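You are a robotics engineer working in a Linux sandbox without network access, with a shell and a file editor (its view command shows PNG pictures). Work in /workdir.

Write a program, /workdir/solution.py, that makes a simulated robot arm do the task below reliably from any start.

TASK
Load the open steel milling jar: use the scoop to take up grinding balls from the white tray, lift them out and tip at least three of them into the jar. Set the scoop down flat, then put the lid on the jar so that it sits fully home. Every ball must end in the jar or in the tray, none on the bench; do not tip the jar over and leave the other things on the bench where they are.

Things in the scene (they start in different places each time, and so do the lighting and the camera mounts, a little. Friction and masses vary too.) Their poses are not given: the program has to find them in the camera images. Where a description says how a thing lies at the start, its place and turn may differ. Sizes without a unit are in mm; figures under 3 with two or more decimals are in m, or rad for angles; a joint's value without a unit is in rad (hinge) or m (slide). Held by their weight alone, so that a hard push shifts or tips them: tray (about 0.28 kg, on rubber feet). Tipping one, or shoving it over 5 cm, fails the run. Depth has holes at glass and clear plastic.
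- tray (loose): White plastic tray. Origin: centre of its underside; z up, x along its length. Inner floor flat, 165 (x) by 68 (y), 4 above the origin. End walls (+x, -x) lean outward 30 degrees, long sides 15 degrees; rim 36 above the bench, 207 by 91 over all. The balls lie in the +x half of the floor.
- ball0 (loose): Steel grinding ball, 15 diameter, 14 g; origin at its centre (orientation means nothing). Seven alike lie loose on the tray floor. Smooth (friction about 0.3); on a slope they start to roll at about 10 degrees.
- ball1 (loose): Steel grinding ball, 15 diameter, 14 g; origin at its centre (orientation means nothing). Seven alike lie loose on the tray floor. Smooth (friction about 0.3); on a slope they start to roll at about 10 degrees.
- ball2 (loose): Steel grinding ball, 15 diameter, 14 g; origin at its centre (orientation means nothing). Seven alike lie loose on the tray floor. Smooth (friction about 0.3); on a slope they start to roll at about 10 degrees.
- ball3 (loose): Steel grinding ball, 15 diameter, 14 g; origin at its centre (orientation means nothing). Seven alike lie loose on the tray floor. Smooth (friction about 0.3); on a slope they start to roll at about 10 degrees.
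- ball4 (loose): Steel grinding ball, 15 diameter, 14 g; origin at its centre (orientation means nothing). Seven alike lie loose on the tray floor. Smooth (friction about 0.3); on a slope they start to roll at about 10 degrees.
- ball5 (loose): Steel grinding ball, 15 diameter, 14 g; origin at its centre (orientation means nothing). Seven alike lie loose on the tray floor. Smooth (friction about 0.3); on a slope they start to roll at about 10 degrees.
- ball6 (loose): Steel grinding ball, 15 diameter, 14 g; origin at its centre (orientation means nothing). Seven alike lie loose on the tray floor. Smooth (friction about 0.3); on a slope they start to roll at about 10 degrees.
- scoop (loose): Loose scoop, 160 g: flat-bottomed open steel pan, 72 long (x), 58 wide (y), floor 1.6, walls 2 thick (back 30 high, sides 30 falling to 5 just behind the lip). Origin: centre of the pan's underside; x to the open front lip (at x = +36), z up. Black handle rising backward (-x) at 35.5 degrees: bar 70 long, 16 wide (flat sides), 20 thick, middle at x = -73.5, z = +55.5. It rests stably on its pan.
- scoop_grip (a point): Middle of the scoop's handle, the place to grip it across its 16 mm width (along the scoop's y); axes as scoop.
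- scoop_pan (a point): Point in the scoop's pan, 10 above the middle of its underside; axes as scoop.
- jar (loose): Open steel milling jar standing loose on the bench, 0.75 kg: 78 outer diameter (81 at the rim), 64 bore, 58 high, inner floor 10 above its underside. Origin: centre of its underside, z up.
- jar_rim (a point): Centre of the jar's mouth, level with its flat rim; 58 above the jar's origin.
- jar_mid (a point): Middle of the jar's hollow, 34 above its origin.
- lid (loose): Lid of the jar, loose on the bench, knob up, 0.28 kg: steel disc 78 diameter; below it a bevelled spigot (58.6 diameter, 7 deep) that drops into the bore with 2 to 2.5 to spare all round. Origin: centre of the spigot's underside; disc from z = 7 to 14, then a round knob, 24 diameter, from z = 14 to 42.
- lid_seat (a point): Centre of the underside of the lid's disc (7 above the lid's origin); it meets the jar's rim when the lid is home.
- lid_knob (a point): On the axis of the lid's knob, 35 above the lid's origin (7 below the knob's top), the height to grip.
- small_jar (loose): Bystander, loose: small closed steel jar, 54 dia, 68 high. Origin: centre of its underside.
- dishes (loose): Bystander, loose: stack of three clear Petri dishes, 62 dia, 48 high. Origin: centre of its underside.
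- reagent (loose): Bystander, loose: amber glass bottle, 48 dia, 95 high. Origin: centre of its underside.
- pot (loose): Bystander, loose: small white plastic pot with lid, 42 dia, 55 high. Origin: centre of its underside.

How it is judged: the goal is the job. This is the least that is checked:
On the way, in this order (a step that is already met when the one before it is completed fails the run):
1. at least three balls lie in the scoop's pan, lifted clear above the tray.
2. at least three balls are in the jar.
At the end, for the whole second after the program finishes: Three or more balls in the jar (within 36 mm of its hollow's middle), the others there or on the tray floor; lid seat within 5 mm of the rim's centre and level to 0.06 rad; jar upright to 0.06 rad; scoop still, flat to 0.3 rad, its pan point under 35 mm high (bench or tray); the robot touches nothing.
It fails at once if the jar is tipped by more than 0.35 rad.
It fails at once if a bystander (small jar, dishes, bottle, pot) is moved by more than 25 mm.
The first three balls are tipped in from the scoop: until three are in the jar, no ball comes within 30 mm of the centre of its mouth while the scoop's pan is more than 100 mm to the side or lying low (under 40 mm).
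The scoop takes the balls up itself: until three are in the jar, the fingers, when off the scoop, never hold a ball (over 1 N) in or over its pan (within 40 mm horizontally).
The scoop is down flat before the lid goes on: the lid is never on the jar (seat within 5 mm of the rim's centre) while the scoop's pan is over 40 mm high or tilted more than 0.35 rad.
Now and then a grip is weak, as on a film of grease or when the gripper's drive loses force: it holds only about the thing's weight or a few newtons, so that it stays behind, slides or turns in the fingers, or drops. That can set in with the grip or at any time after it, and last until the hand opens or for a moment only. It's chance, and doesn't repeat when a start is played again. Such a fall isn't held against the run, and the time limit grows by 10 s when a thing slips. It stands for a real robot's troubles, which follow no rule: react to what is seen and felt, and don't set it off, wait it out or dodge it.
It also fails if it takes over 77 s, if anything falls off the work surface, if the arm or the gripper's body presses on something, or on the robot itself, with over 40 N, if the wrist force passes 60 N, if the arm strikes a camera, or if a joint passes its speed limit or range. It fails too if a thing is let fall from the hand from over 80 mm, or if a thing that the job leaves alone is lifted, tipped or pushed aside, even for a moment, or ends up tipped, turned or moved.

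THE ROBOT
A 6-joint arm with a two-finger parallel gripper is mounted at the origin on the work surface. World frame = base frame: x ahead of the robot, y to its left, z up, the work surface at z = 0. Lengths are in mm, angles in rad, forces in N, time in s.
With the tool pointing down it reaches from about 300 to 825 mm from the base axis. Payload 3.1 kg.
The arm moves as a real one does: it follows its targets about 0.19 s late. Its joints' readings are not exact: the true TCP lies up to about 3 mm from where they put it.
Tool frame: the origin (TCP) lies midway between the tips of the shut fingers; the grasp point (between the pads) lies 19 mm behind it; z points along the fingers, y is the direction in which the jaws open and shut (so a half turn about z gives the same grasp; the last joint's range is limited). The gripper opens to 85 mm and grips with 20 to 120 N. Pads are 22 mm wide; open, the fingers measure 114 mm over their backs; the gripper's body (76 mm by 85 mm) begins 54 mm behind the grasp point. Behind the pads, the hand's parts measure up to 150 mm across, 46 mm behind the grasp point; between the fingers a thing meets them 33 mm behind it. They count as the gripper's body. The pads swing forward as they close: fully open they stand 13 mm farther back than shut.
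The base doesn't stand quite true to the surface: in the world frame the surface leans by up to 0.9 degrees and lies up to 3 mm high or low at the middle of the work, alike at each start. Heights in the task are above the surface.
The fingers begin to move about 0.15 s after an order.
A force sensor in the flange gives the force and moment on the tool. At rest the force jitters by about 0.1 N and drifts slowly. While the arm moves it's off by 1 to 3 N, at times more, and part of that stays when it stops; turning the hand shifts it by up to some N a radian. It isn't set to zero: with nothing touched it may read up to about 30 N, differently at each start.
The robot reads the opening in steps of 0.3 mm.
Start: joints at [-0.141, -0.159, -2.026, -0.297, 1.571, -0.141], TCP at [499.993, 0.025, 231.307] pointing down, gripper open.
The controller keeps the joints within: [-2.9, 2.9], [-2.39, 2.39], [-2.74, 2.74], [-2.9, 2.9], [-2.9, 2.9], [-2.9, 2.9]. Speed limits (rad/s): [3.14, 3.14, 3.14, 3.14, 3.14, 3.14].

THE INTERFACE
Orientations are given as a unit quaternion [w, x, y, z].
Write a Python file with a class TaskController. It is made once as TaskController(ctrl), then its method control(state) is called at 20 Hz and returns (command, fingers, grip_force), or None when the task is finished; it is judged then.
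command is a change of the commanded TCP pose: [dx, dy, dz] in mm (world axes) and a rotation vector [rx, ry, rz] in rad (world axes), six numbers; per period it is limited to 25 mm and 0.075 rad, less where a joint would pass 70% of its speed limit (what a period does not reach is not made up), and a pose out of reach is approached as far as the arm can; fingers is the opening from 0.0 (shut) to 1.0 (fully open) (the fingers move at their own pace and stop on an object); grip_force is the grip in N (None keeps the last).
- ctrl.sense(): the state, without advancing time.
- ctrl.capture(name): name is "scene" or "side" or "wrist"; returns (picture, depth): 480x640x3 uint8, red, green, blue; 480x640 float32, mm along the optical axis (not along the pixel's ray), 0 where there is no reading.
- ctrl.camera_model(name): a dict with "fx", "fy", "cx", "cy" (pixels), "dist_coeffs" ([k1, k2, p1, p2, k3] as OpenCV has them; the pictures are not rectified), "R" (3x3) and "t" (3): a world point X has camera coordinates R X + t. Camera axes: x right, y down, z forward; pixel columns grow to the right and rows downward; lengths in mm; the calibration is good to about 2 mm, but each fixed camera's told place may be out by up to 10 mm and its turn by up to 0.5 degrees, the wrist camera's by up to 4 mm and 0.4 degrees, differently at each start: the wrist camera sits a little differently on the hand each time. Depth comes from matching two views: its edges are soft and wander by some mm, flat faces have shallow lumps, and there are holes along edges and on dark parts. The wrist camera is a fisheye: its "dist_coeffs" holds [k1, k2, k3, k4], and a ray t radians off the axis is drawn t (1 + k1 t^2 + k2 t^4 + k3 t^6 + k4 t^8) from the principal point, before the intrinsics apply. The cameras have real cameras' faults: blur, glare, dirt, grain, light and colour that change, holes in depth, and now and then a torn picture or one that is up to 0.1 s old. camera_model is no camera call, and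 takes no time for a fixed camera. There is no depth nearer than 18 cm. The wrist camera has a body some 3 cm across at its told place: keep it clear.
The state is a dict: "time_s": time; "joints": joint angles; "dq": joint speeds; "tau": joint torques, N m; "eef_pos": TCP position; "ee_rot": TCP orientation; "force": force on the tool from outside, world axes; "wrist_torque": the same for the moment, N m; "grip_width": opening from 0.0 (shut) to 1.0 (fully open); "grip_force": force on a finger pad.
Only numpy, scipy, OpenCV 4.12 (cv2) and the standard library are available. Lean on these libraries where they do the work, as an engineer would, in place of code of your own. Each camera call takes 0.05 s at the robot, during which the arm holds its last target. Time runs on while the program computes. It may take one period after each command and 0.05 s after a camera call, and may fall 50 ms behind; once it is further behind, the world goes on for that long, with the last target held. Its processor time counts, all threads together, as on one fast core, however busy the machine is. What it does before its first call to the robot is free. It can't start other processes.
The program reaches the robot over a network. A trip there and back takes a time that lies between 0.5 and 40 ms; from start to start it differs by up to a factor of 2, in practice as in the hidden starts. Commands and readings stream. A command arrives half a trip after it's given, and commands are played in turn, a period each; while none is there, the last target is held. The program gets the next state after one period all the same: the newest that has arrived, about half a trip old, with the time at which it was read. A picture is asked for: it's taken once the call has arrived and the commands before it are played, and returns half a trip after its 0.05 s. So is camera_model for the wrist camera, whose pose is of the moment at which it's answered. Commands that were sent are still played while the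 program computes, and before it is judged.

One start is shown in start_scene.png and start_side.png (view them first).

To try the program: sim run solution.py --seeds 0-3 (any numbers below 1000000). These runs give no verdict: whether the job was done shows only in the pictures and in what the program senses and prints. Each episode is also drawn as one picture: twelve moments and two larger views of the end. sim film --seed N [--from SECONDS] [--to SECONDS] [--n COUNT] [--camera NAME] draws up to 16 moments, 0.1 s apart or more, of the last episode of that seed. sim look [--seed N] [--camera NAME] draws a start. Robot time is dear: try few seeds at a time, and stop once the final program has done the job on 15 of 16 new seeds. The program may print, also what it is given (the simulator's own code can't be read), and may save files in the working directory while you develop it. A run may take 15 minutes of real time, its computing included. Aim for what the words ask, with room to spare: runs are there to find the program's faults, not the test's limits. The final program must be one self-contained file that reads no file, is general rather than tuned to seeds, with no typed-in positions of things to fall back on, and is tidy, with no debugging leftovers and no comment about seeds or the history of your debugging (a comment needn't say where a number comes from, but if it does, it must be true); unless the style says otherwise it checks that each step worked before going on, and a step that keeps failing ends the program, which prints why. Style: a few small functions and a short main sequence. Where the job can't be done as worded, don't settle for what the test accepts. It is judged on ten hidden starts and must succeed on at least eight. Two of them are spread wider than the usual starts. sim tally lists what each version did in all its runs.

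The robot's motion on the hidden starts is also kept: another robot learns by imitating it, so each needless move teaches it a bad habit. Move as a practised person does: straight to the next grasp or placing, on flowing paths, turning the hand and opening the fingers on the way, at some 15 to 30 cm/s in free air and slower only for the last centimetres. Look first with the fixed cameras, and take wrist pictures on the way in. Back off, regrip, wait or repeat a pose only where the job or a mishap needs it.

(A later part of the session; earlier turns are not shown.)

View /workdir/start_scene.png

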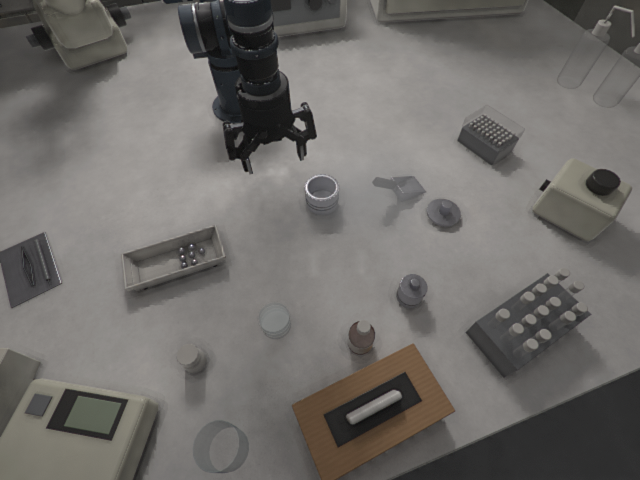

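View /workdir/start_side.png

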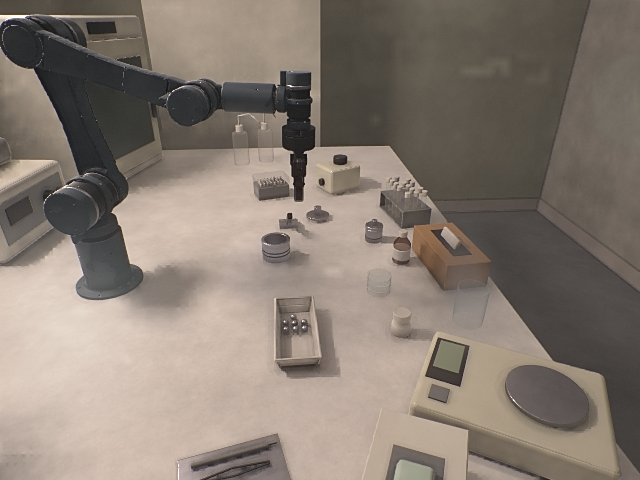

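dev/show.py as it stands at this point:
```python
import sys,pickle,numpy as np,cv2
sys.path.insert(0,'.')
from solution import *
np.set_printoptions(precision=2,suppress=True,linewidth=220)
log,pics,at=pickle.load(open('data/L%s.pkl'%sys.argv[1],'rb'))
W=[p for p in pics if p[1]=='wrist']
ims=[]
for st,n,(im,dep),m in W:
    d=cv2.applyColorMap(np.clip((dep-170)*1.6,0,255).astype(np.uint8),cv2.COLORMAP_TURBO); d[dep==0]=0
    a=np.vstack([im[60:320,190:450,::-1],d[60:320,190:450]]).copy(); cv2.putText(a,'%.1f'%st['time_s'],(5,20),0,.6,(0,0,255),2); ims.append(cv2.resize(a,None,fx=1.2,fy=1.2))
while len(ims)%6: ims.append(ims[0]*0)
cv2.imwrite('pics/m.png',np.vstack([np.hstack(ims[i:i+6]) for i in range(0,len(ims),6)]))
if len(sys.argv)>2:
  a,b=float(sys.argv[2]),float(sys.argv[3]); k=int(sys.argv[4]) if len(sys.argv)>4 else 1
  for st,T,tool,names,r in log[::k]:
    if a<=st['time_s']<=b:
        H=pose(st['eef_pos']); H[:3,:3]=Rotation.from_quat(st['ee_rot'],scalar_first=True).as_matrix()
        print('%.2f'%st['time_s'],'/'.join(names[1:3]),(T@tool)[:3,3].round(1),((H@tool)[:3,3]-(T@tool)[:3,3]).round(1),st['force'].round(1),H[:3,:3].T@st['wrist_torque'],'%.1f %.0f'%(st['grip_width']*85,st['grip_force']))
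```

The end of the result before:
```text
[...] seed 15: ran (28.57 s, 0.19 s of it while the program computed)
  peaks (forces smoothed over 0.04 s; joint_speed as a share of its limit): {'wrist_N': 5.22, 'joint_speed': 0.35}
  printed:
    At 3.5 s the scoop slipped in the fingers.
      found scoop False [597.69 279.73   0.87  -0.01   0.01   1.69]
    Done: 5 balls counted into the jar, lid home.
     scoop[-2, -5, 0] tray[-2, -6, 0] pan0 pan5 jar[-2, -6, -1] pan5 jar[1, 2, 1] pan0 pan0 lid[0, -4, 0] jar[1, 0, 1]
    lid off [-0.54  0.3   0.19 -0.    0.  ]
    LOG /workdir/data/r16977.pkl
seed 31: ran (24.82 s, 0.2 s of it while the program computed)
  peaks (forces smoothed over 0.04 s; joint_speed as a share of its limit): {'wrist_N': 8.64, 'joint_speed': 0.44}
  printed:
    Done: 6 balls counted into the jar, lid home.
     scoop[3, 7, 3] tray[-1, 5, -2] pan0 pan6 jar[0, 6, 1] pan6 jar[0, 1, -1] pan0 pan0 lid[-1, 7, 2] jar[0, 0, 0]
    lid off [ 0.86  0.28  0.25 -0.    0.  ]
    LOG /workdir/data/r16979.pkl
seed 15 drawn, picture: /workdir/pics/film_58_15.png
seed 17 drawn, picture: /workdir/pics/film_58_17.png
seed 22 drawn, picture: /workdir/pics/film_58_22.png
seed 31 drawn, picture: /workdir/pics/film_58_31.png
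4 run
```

```bash
cd /workdir; python3 dev/show.py 17 3.2 7.2 3; cat > dev/sp.py <<'E'
import sys,pickle,numpy as np,cv2
log,pics,at=pickle.load(open('data/L%s.pkl'%sys.argv[1],'rb'))
t=np.array([l[0]['time_s'] for l in log]); p=np.array([l[0]['eef_pos'] for l in log]); v=np.r_[0,np.linalg.norm(np.diff(p,axis=0),axis=1)/np.maximum(np.diff(t),1e-3)]
g=np.full((760,1800,3),255,np.uint8); X=(t*1750/t[-1]+30).astype(int)
for k in range(0,351,50): cv2.line(g,(0,380-k),(1800,380-k),(220,220,220)); cv2.putText(g,str(k),(0,380-k),0,.4,(0,0,0))
cv2.polylines(g,[np.c_[X,380-v].astype(np.int32)],False,(200,0,0),2); cv2.polylines(g,[np.c_[X,740-p[:,2]*1.4].astype(np.int32)],False,(0,130,0),2)
cv2.polylines(g,[np.c_[X,740-np.array([l[0]['grip_width'] for l in log])*85].astype(np.int32)],False,(0,0,0),1)
for q in pics: x=int(q[0]['time_s']*1750/t[-1]+30); cv2.line(g,(x,0),(x,760),(0,0,255))
for s in range(int(t[-1])+1): cv2.putText(g,str(s),(int(s*1750/t[-1]+30),398),0,.45,(0,0,0))
cv2.imwrite('pics/sp.png',g)
E
python3 dev/sp.py 22
```

View /workdir/pics/m.png

View /workdir/pics/sp.png

```text
3.32 pick_scoop/grasp [640.  216.3  51.1] [ 0.2 -0.1  0.7] [ 8.1 -1.5 -2.9] [ 0.35 -0.03  0.09] 21.4 0
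3.47 pick_scoop/move [609.  317.8   7.7] [ 0.5  0.1 -3.4] [ 7.6 -2.  -1.2] [0.51 0.03 0.11] 14.5 69
3.62 pick_scoop/move [609.  317.8  22.7] [  0.4   0.1 -18.4] [ 9.1 -1.7 -0.7] [ 0.24 -0.01  0.13] 14.5 69
3.77 pick_scoop/move [609.  317.8  48.4] [ -4.2  -0.6 -39.8] [ 8.4 -0.9 -6. ] [ 0.37 -0.29  0.09] 14.5 69
3.98 load_jar/scoop_balls [608.3 316.6  77.1] [ -1.8   1.5 -39.9] [ 8.1 -1.3 -5.4] [ 0.34 -0.23  0.08] 14.5 69
4.12 load_jar/scoop_balls [603.5 300.9  95.2] [  2.3  17.1 -35.5] [ 8.2 -1.4 -5.5] [ 0.32 -0.23  0.1 ] 14.5 69
4.28 load_jar/scoop_balls [593.9 269.5 100. ] [  8.2  46.  -16.4] [ 7.3 -1.  -5.8] [ 0.39 -0.24  0.1 ] 14.5 69
4.42 load_jar/scoop_balls [582.7 232.9 100. ] [14.9 61.3 -0.9] [ 8.2 -1.2 -4. ] [ 0.34 -0.23  0.07] 14.5 69
4.58 load_jar/scoop_balls [571.5 196.2 100. ] [16.4 64.3  1.7] [ 8.  -1.5 -5.6] [ 0.35 -0.23  0.08] 14.5 69
4.72 load_jar/scoop_balls [560.3 159.6 100. ] [17.3 64.5  2.4] [ 9.2 -0.4 -5.3] [ 0.39 -0.26  0.05] 14.5 69
4.88 load_jar/scoop_balls [549.1 123.  100. ] [17.8 63.8  2.4] [ 9.1 -4.9 -6.3] [ 0.48 -1.15  0.04] 14.2 71
5.03 load_jar/scoop_balls [537.9  86.3 100. ] [18.7 62.9  2.8] [ 8.5 -0.8 -5.2] [ 0.4  -0.25  0.04] 14.2 71
5.17 load_jar/scoop_balls [526.7  49.7 100. ] [19.4 62.1  2.8] [ 7.4 -1.9 -4.8] [ 0.4  -0.26  0.02] 14.2 71
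5.33 load_jar/scoop_balls [515.5  13.1 100. ] [19.8 61.9  2.9] [ 8.1 -0.4 -4.7] [ 0.4  -0.24  0.03] 14.2 71
5.47 load_jar/scoop_balls [504.3 -23.6 100. ] [20.3 61.6  2.9] [ 8.1 -0.3 -4.1] [ 0.39 -0.25  0.02] 14.2 71
5.62 load_jar/scoop_balls [493.1 -60.2 100. ] [20.8 61.4  2.9] [ 8.1 -0.8 -4.3] [ 0.41 -0.26  0.  ] 14.2 71
5.78 load_jar/scoop_balls [481.9 -96.8 100. ] [21.2 61.1  2.8] [ 7.7 -0.2 -5.2] [ 0.4  -0.27 -0.01] 14.2 71
5.92 load_jar/scoop_balls [ 470.7 -133.5  100. ] [19.4 62.3  0.5] [ 8.1 -1.4 -4.5] [ 0.4  -0.28 -0.02] 14.2 71
6.08 load_jar/scoop_balls [ 459.5 -170.1  100. ] [19.1 62.8  1.5] [ 7.7 -0.3 -4.1] [ 0.43 -0.25 -0.03] 14.2 71
6.22 load_jar/scoop_balls [ 448.3 -206.7  100. ] [19.8 62.6  2.2] [ 7.9 -0.6 -5.2] [ 0.43 -0.25 -0.03] 14.2 71
6.38 load_jar/scoop_balls [ 440.3 -232.9   96.2] [17.2 52.1  6.1] [ 8.2 -0.7 -5.3] [ 0.43 -0.27 -0.03] 14.2 71
6.53 load_jar/scoop_balls [ 437.1 -243.3   86.9] [ 9.5 28.2 13.5] [ 6.  -3.4 -4.1] [ 0.58 -0.48 -0.05] 14.2 71
6.67 load_jar/scoop_balls [ 437.1 -243.2   73.7] [ 2.5 10.4 18.4] [ 6.9 -1.7 -4.8] [ 0.5  -0.38 -0.06] 14.2 71
6.83 load_jar/scoop_balls [ 437.  -243.1   60.6] [ 3.2  0.2 23. ] [ 7.5 -1.1 -3.9] [ 0.38 -0.32 -0.06] 14.2 71
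7.03 recover/lay_scoop_down [ 437. -243.   62.] [ 0.9 -0.1  3.8] [ 7.8 -0.8 -5.5] [ 0.45 -0.27 -0.05] 14.2 71
7.17 recover/lay_scoop_down [ 437.  -243.    85.4] [  0.4  -0.1 -23.4] [ 7.7 -0.8 -4.7] [ 0.44 -0.26 -0.05] 14.2 71
```

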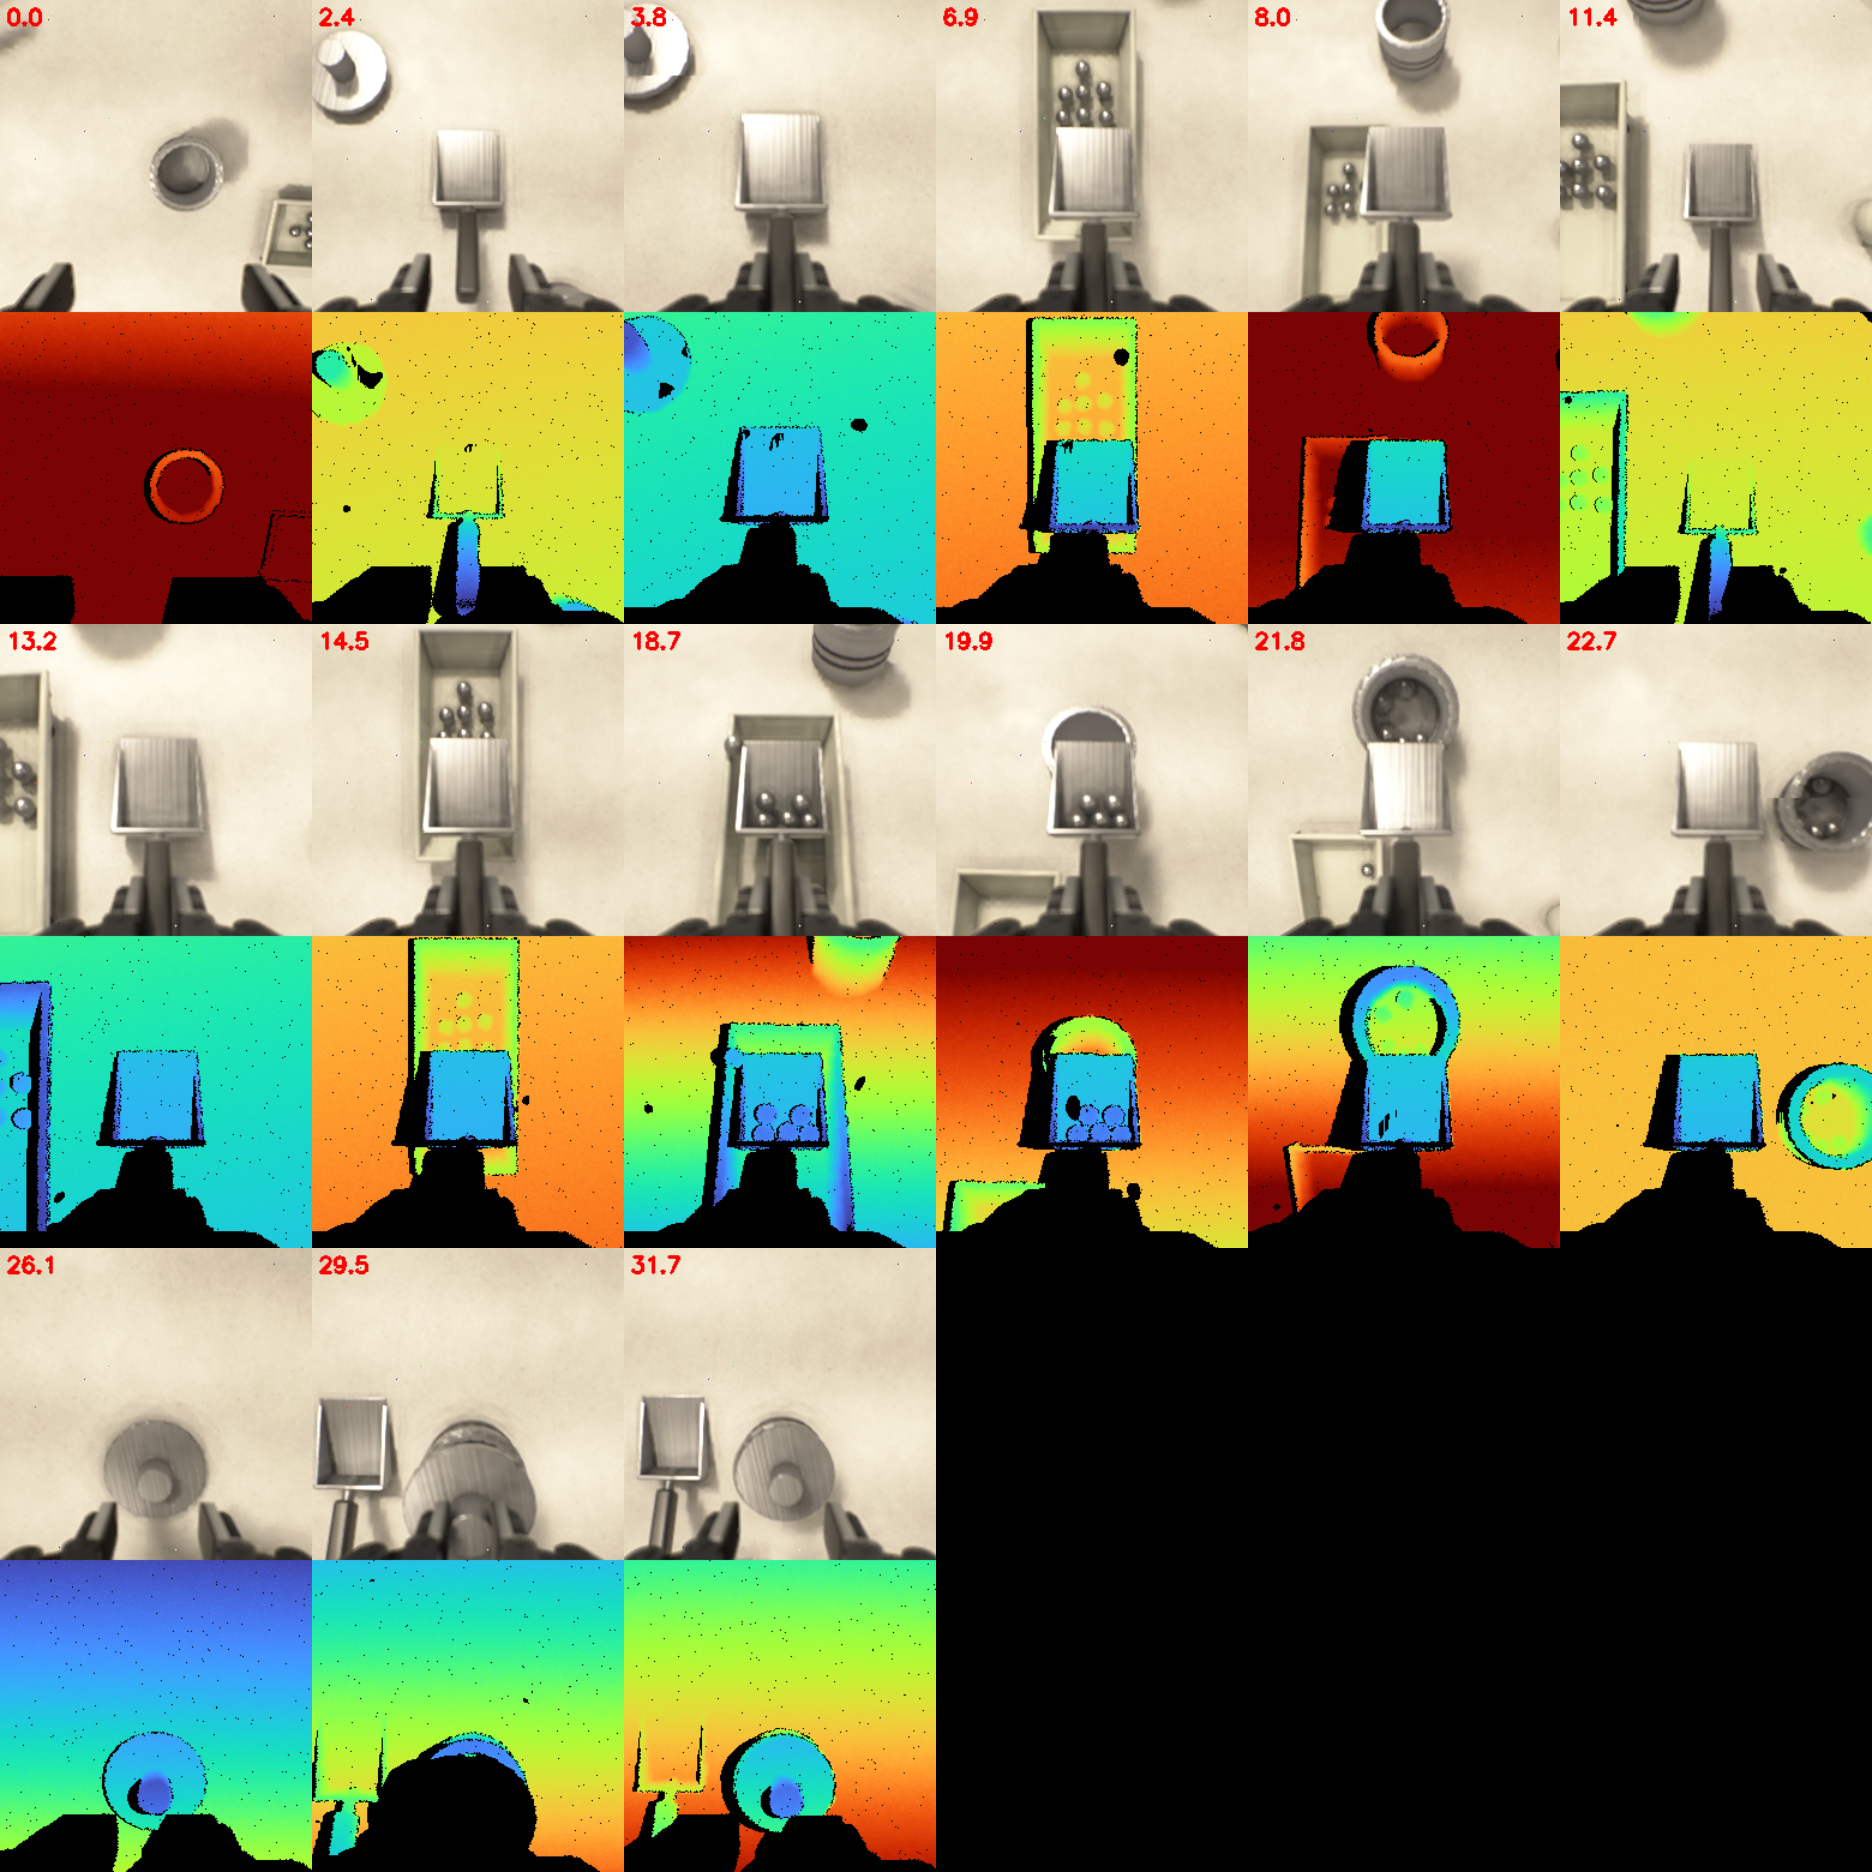

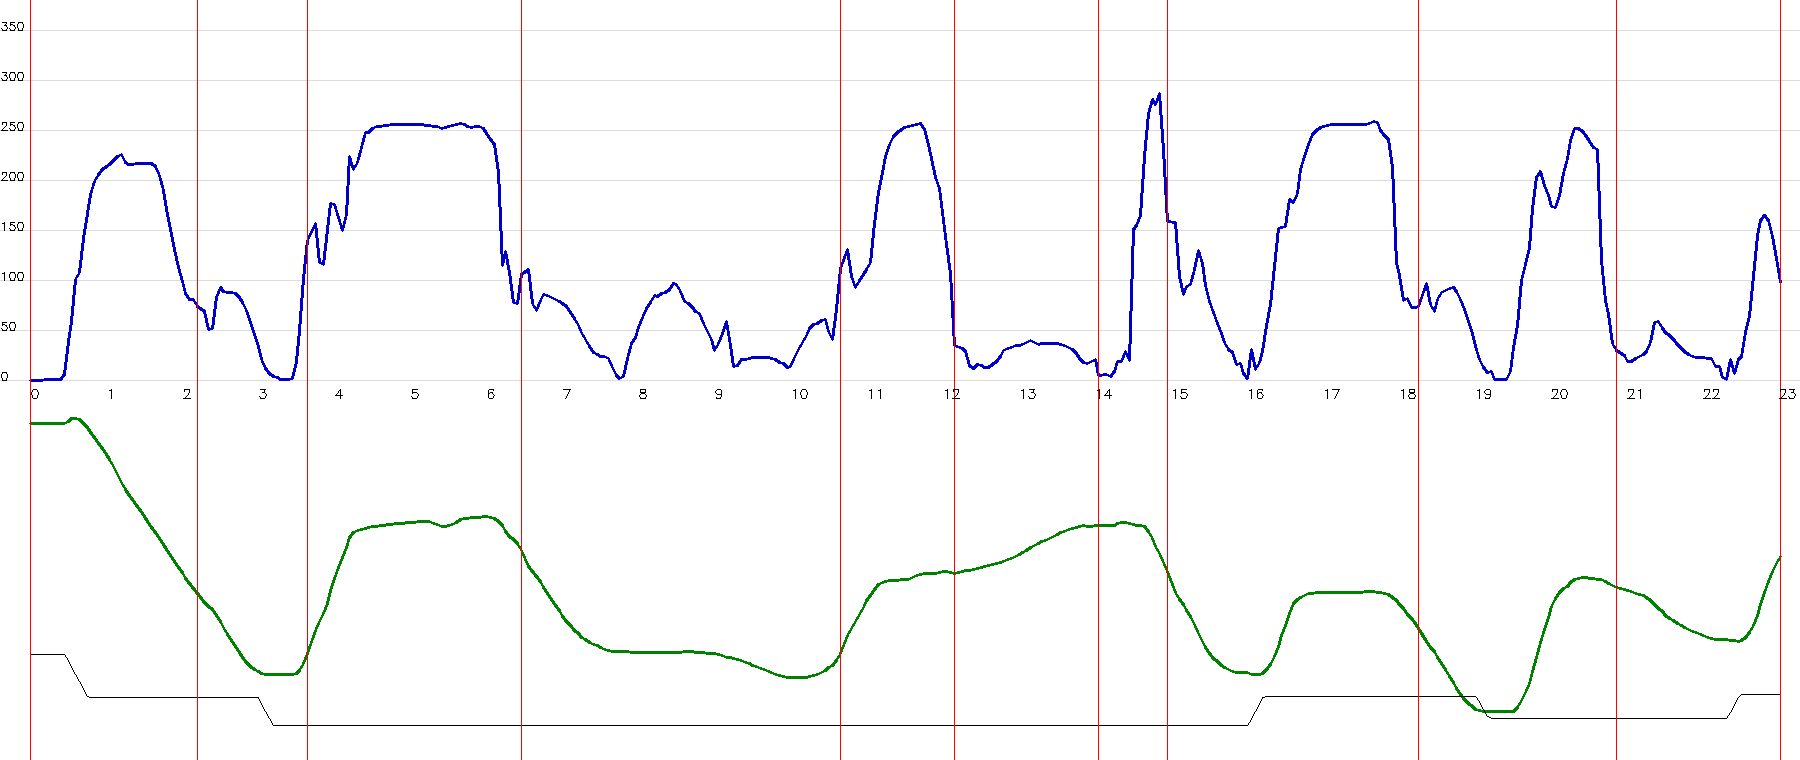

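```bash
cd /workdir; f=$(sim film --seed 17 --from 17.5 --to 19.0 --n 16 --camera wrist | awk '{print $2}'); cat > dev/zoom.py <<'E'
import cv2,sys,numpy as np
im=cv2.imread(sys.argv[1]); T=[cv2.resize(im[r*225+55:r*225+135,c*300+110:c*300+190],None,fx=3,fy=3,interpolation=cv2.INTER_CUBIC) for r in range(im.shape[0]//225) for c in range(4)]
cv2.imwrite('pics/z.png',np.vstack([np.hstack(T[i:i+8]) for i in range(0,len(T),8)]))
E
python3 dev/zoom.py $f; python3 dev/show.py 17 16.8 19 2
```

View /workdir/pics/z.png

```text
16.88 load_jar/scoop_balls [ 438.1 -159.5   11.1] [ -1.1 -11.9  -1.1] [ 7.6 -2.3  0.6] [ 0.46  0.16 -0.03] 14.5 70
16.98 load_jar/scoop_balls [ 438.2 -156.8   11.6] [ -1.3 -10.9  -1.6] [ 8.  -2.1  0.7] [ 0.4   0.1  -0.03] 14.5 69
17.08 load_jar/scoop_balls [ 438.3 -155.1   13. ] [-0.9 -7.7 -2.6] [ 7.5 -1.3 -1.3] [ 0.39 -0.08 -0.03] 14.5 69
17.18 load_jar/scoop_balls [ 438.4 -154.    15.3] [-1.7 -2.8 -4.7] [ 7.4 -4.7 -1.9] [ 0.16 -0.73  0.02] 14.5 70
17.28 load_jar/scoop_balls [ 438.5 -152.5   18.3] [-2.2 -0.  -6.6] [ 7.6 -0.9 -5.6] [ 0.45 -0.64 -0.04] 14.5 69
17.38 load_jar/scoop_balls [ 438.6 -151.1   21.5] [-1.9 -0.3 -7.6] [ 7.7 -1.7 -5.4] [ 0.42 -0.82 -0.04] 14.5 69
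17.48 load_jar/scoop_balls [ 438.6 -149.6   24.8] [-1.8 -0.4 -8.1] [ 7.8 -1.4 -5.3] [ 0.43 -0.82 -0.04] 14.5 69
17.58 load_jar/scoop_balls [ 438.7 -148.1   28. ] [-1.8 -0.3 -8.4] [ 7.  -1.1 -5.3] [ 0.41 -0.86 -0.03] 14.5 69
17.68 load_jar/scoop_balls [ 438.8 -146.9   30.5] [-1.8  0.1 -7.8] [ 7.1 -0.9 -5. ] [ 0.44 -0.86 -0.04] 14.5 69
17.78 load_jar/scoop_balls [ 438.8 -146.3   32.1] [-1.8  0.9 -6.4] [ 8.  -1.1 -5. ] [ 0.43 -0.82 -0.03] 14.5 69
17.88 load_jar/scoop_balls [ 438.7 -147.3   33.1] [-1.7  3.2 -4.8] [ 7.2 -0.5 -5.2] [ 0.4  -0.81 -0.03] 14.5 69
17.98 load_jar/scoop_balls [ 438.5 -150.4   33.7] [-1.3  6.8 -3.5] [ 8. -0. -6.] [ 0.38 -0.87 -0.02] 14.5 69
18.08 load_jar/scoop_balls [ 438.2 -155.3   34.6] [-0.8 10.1 -2.9] [ 7.6  0.1 -6.1] [ 0.59 -0.9  -0.07] 14.5 69
18.18 load_jar/scoop_balls [ 437.8 -161.5   35.7] [-0.1 12.9 -2.9] [ 7.4  0.  -6.2] [ 0.61 -0.87 -0.08] 14.5 69
18.28 load_jar/scoop_balls [ 437.5 -166.5   39.2] [ 0.5 12.8 -5. ] [ 7.4 -0.1 -6.1] [ 0.62 -0.87 -0.08] 14.5 69
18.38 load_jar/scoop_balls [ 437.2 -169.7   45.8] [ 1.3 10.6 -9.5] [ 7.1 -0.2 -4.5] [ 0.63 -0.47 -0.06] 14.5 69
18.48 load_jar/scoop_balls [ 437.1 -171.3   55.5] [  1.2   7.1 -16. ] [ 7.5 -0.7 -5. ] [ 0.41 -0.74 -0.02] 14.5 72
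18.58 load_jar/scoop_balls [ 437.  -171.6   67.5] [ -0.1   4.7 -24.6] [ 7.7 -0.4 -6.8] [ 0.39 -0.84  0.  ] 14.5 72
18.68 load_jar/pour [ 436.9 -171.9   79. ] [ -0.5   3.1 -27.7] [ 7.5 -0.3 -5.5] [ 0.41 -0.78 -0.01] 14.5 72
18.83 load_jar/pour [ 439.8 -167.6   87.4] [ -2.8  -4.2 -19.8] [ 7.5 -0.7 -6. ] [ 0.44 -0.8  -0.01] 14.5 73
18.93 load_jar/pour [ 446.6 -157.2   92.4] [ -9.8 -14.8 -16.3] [ 7.1 -0.5 -5.7] [ 0.47 -0.77 -0.03] 14.5 73
```

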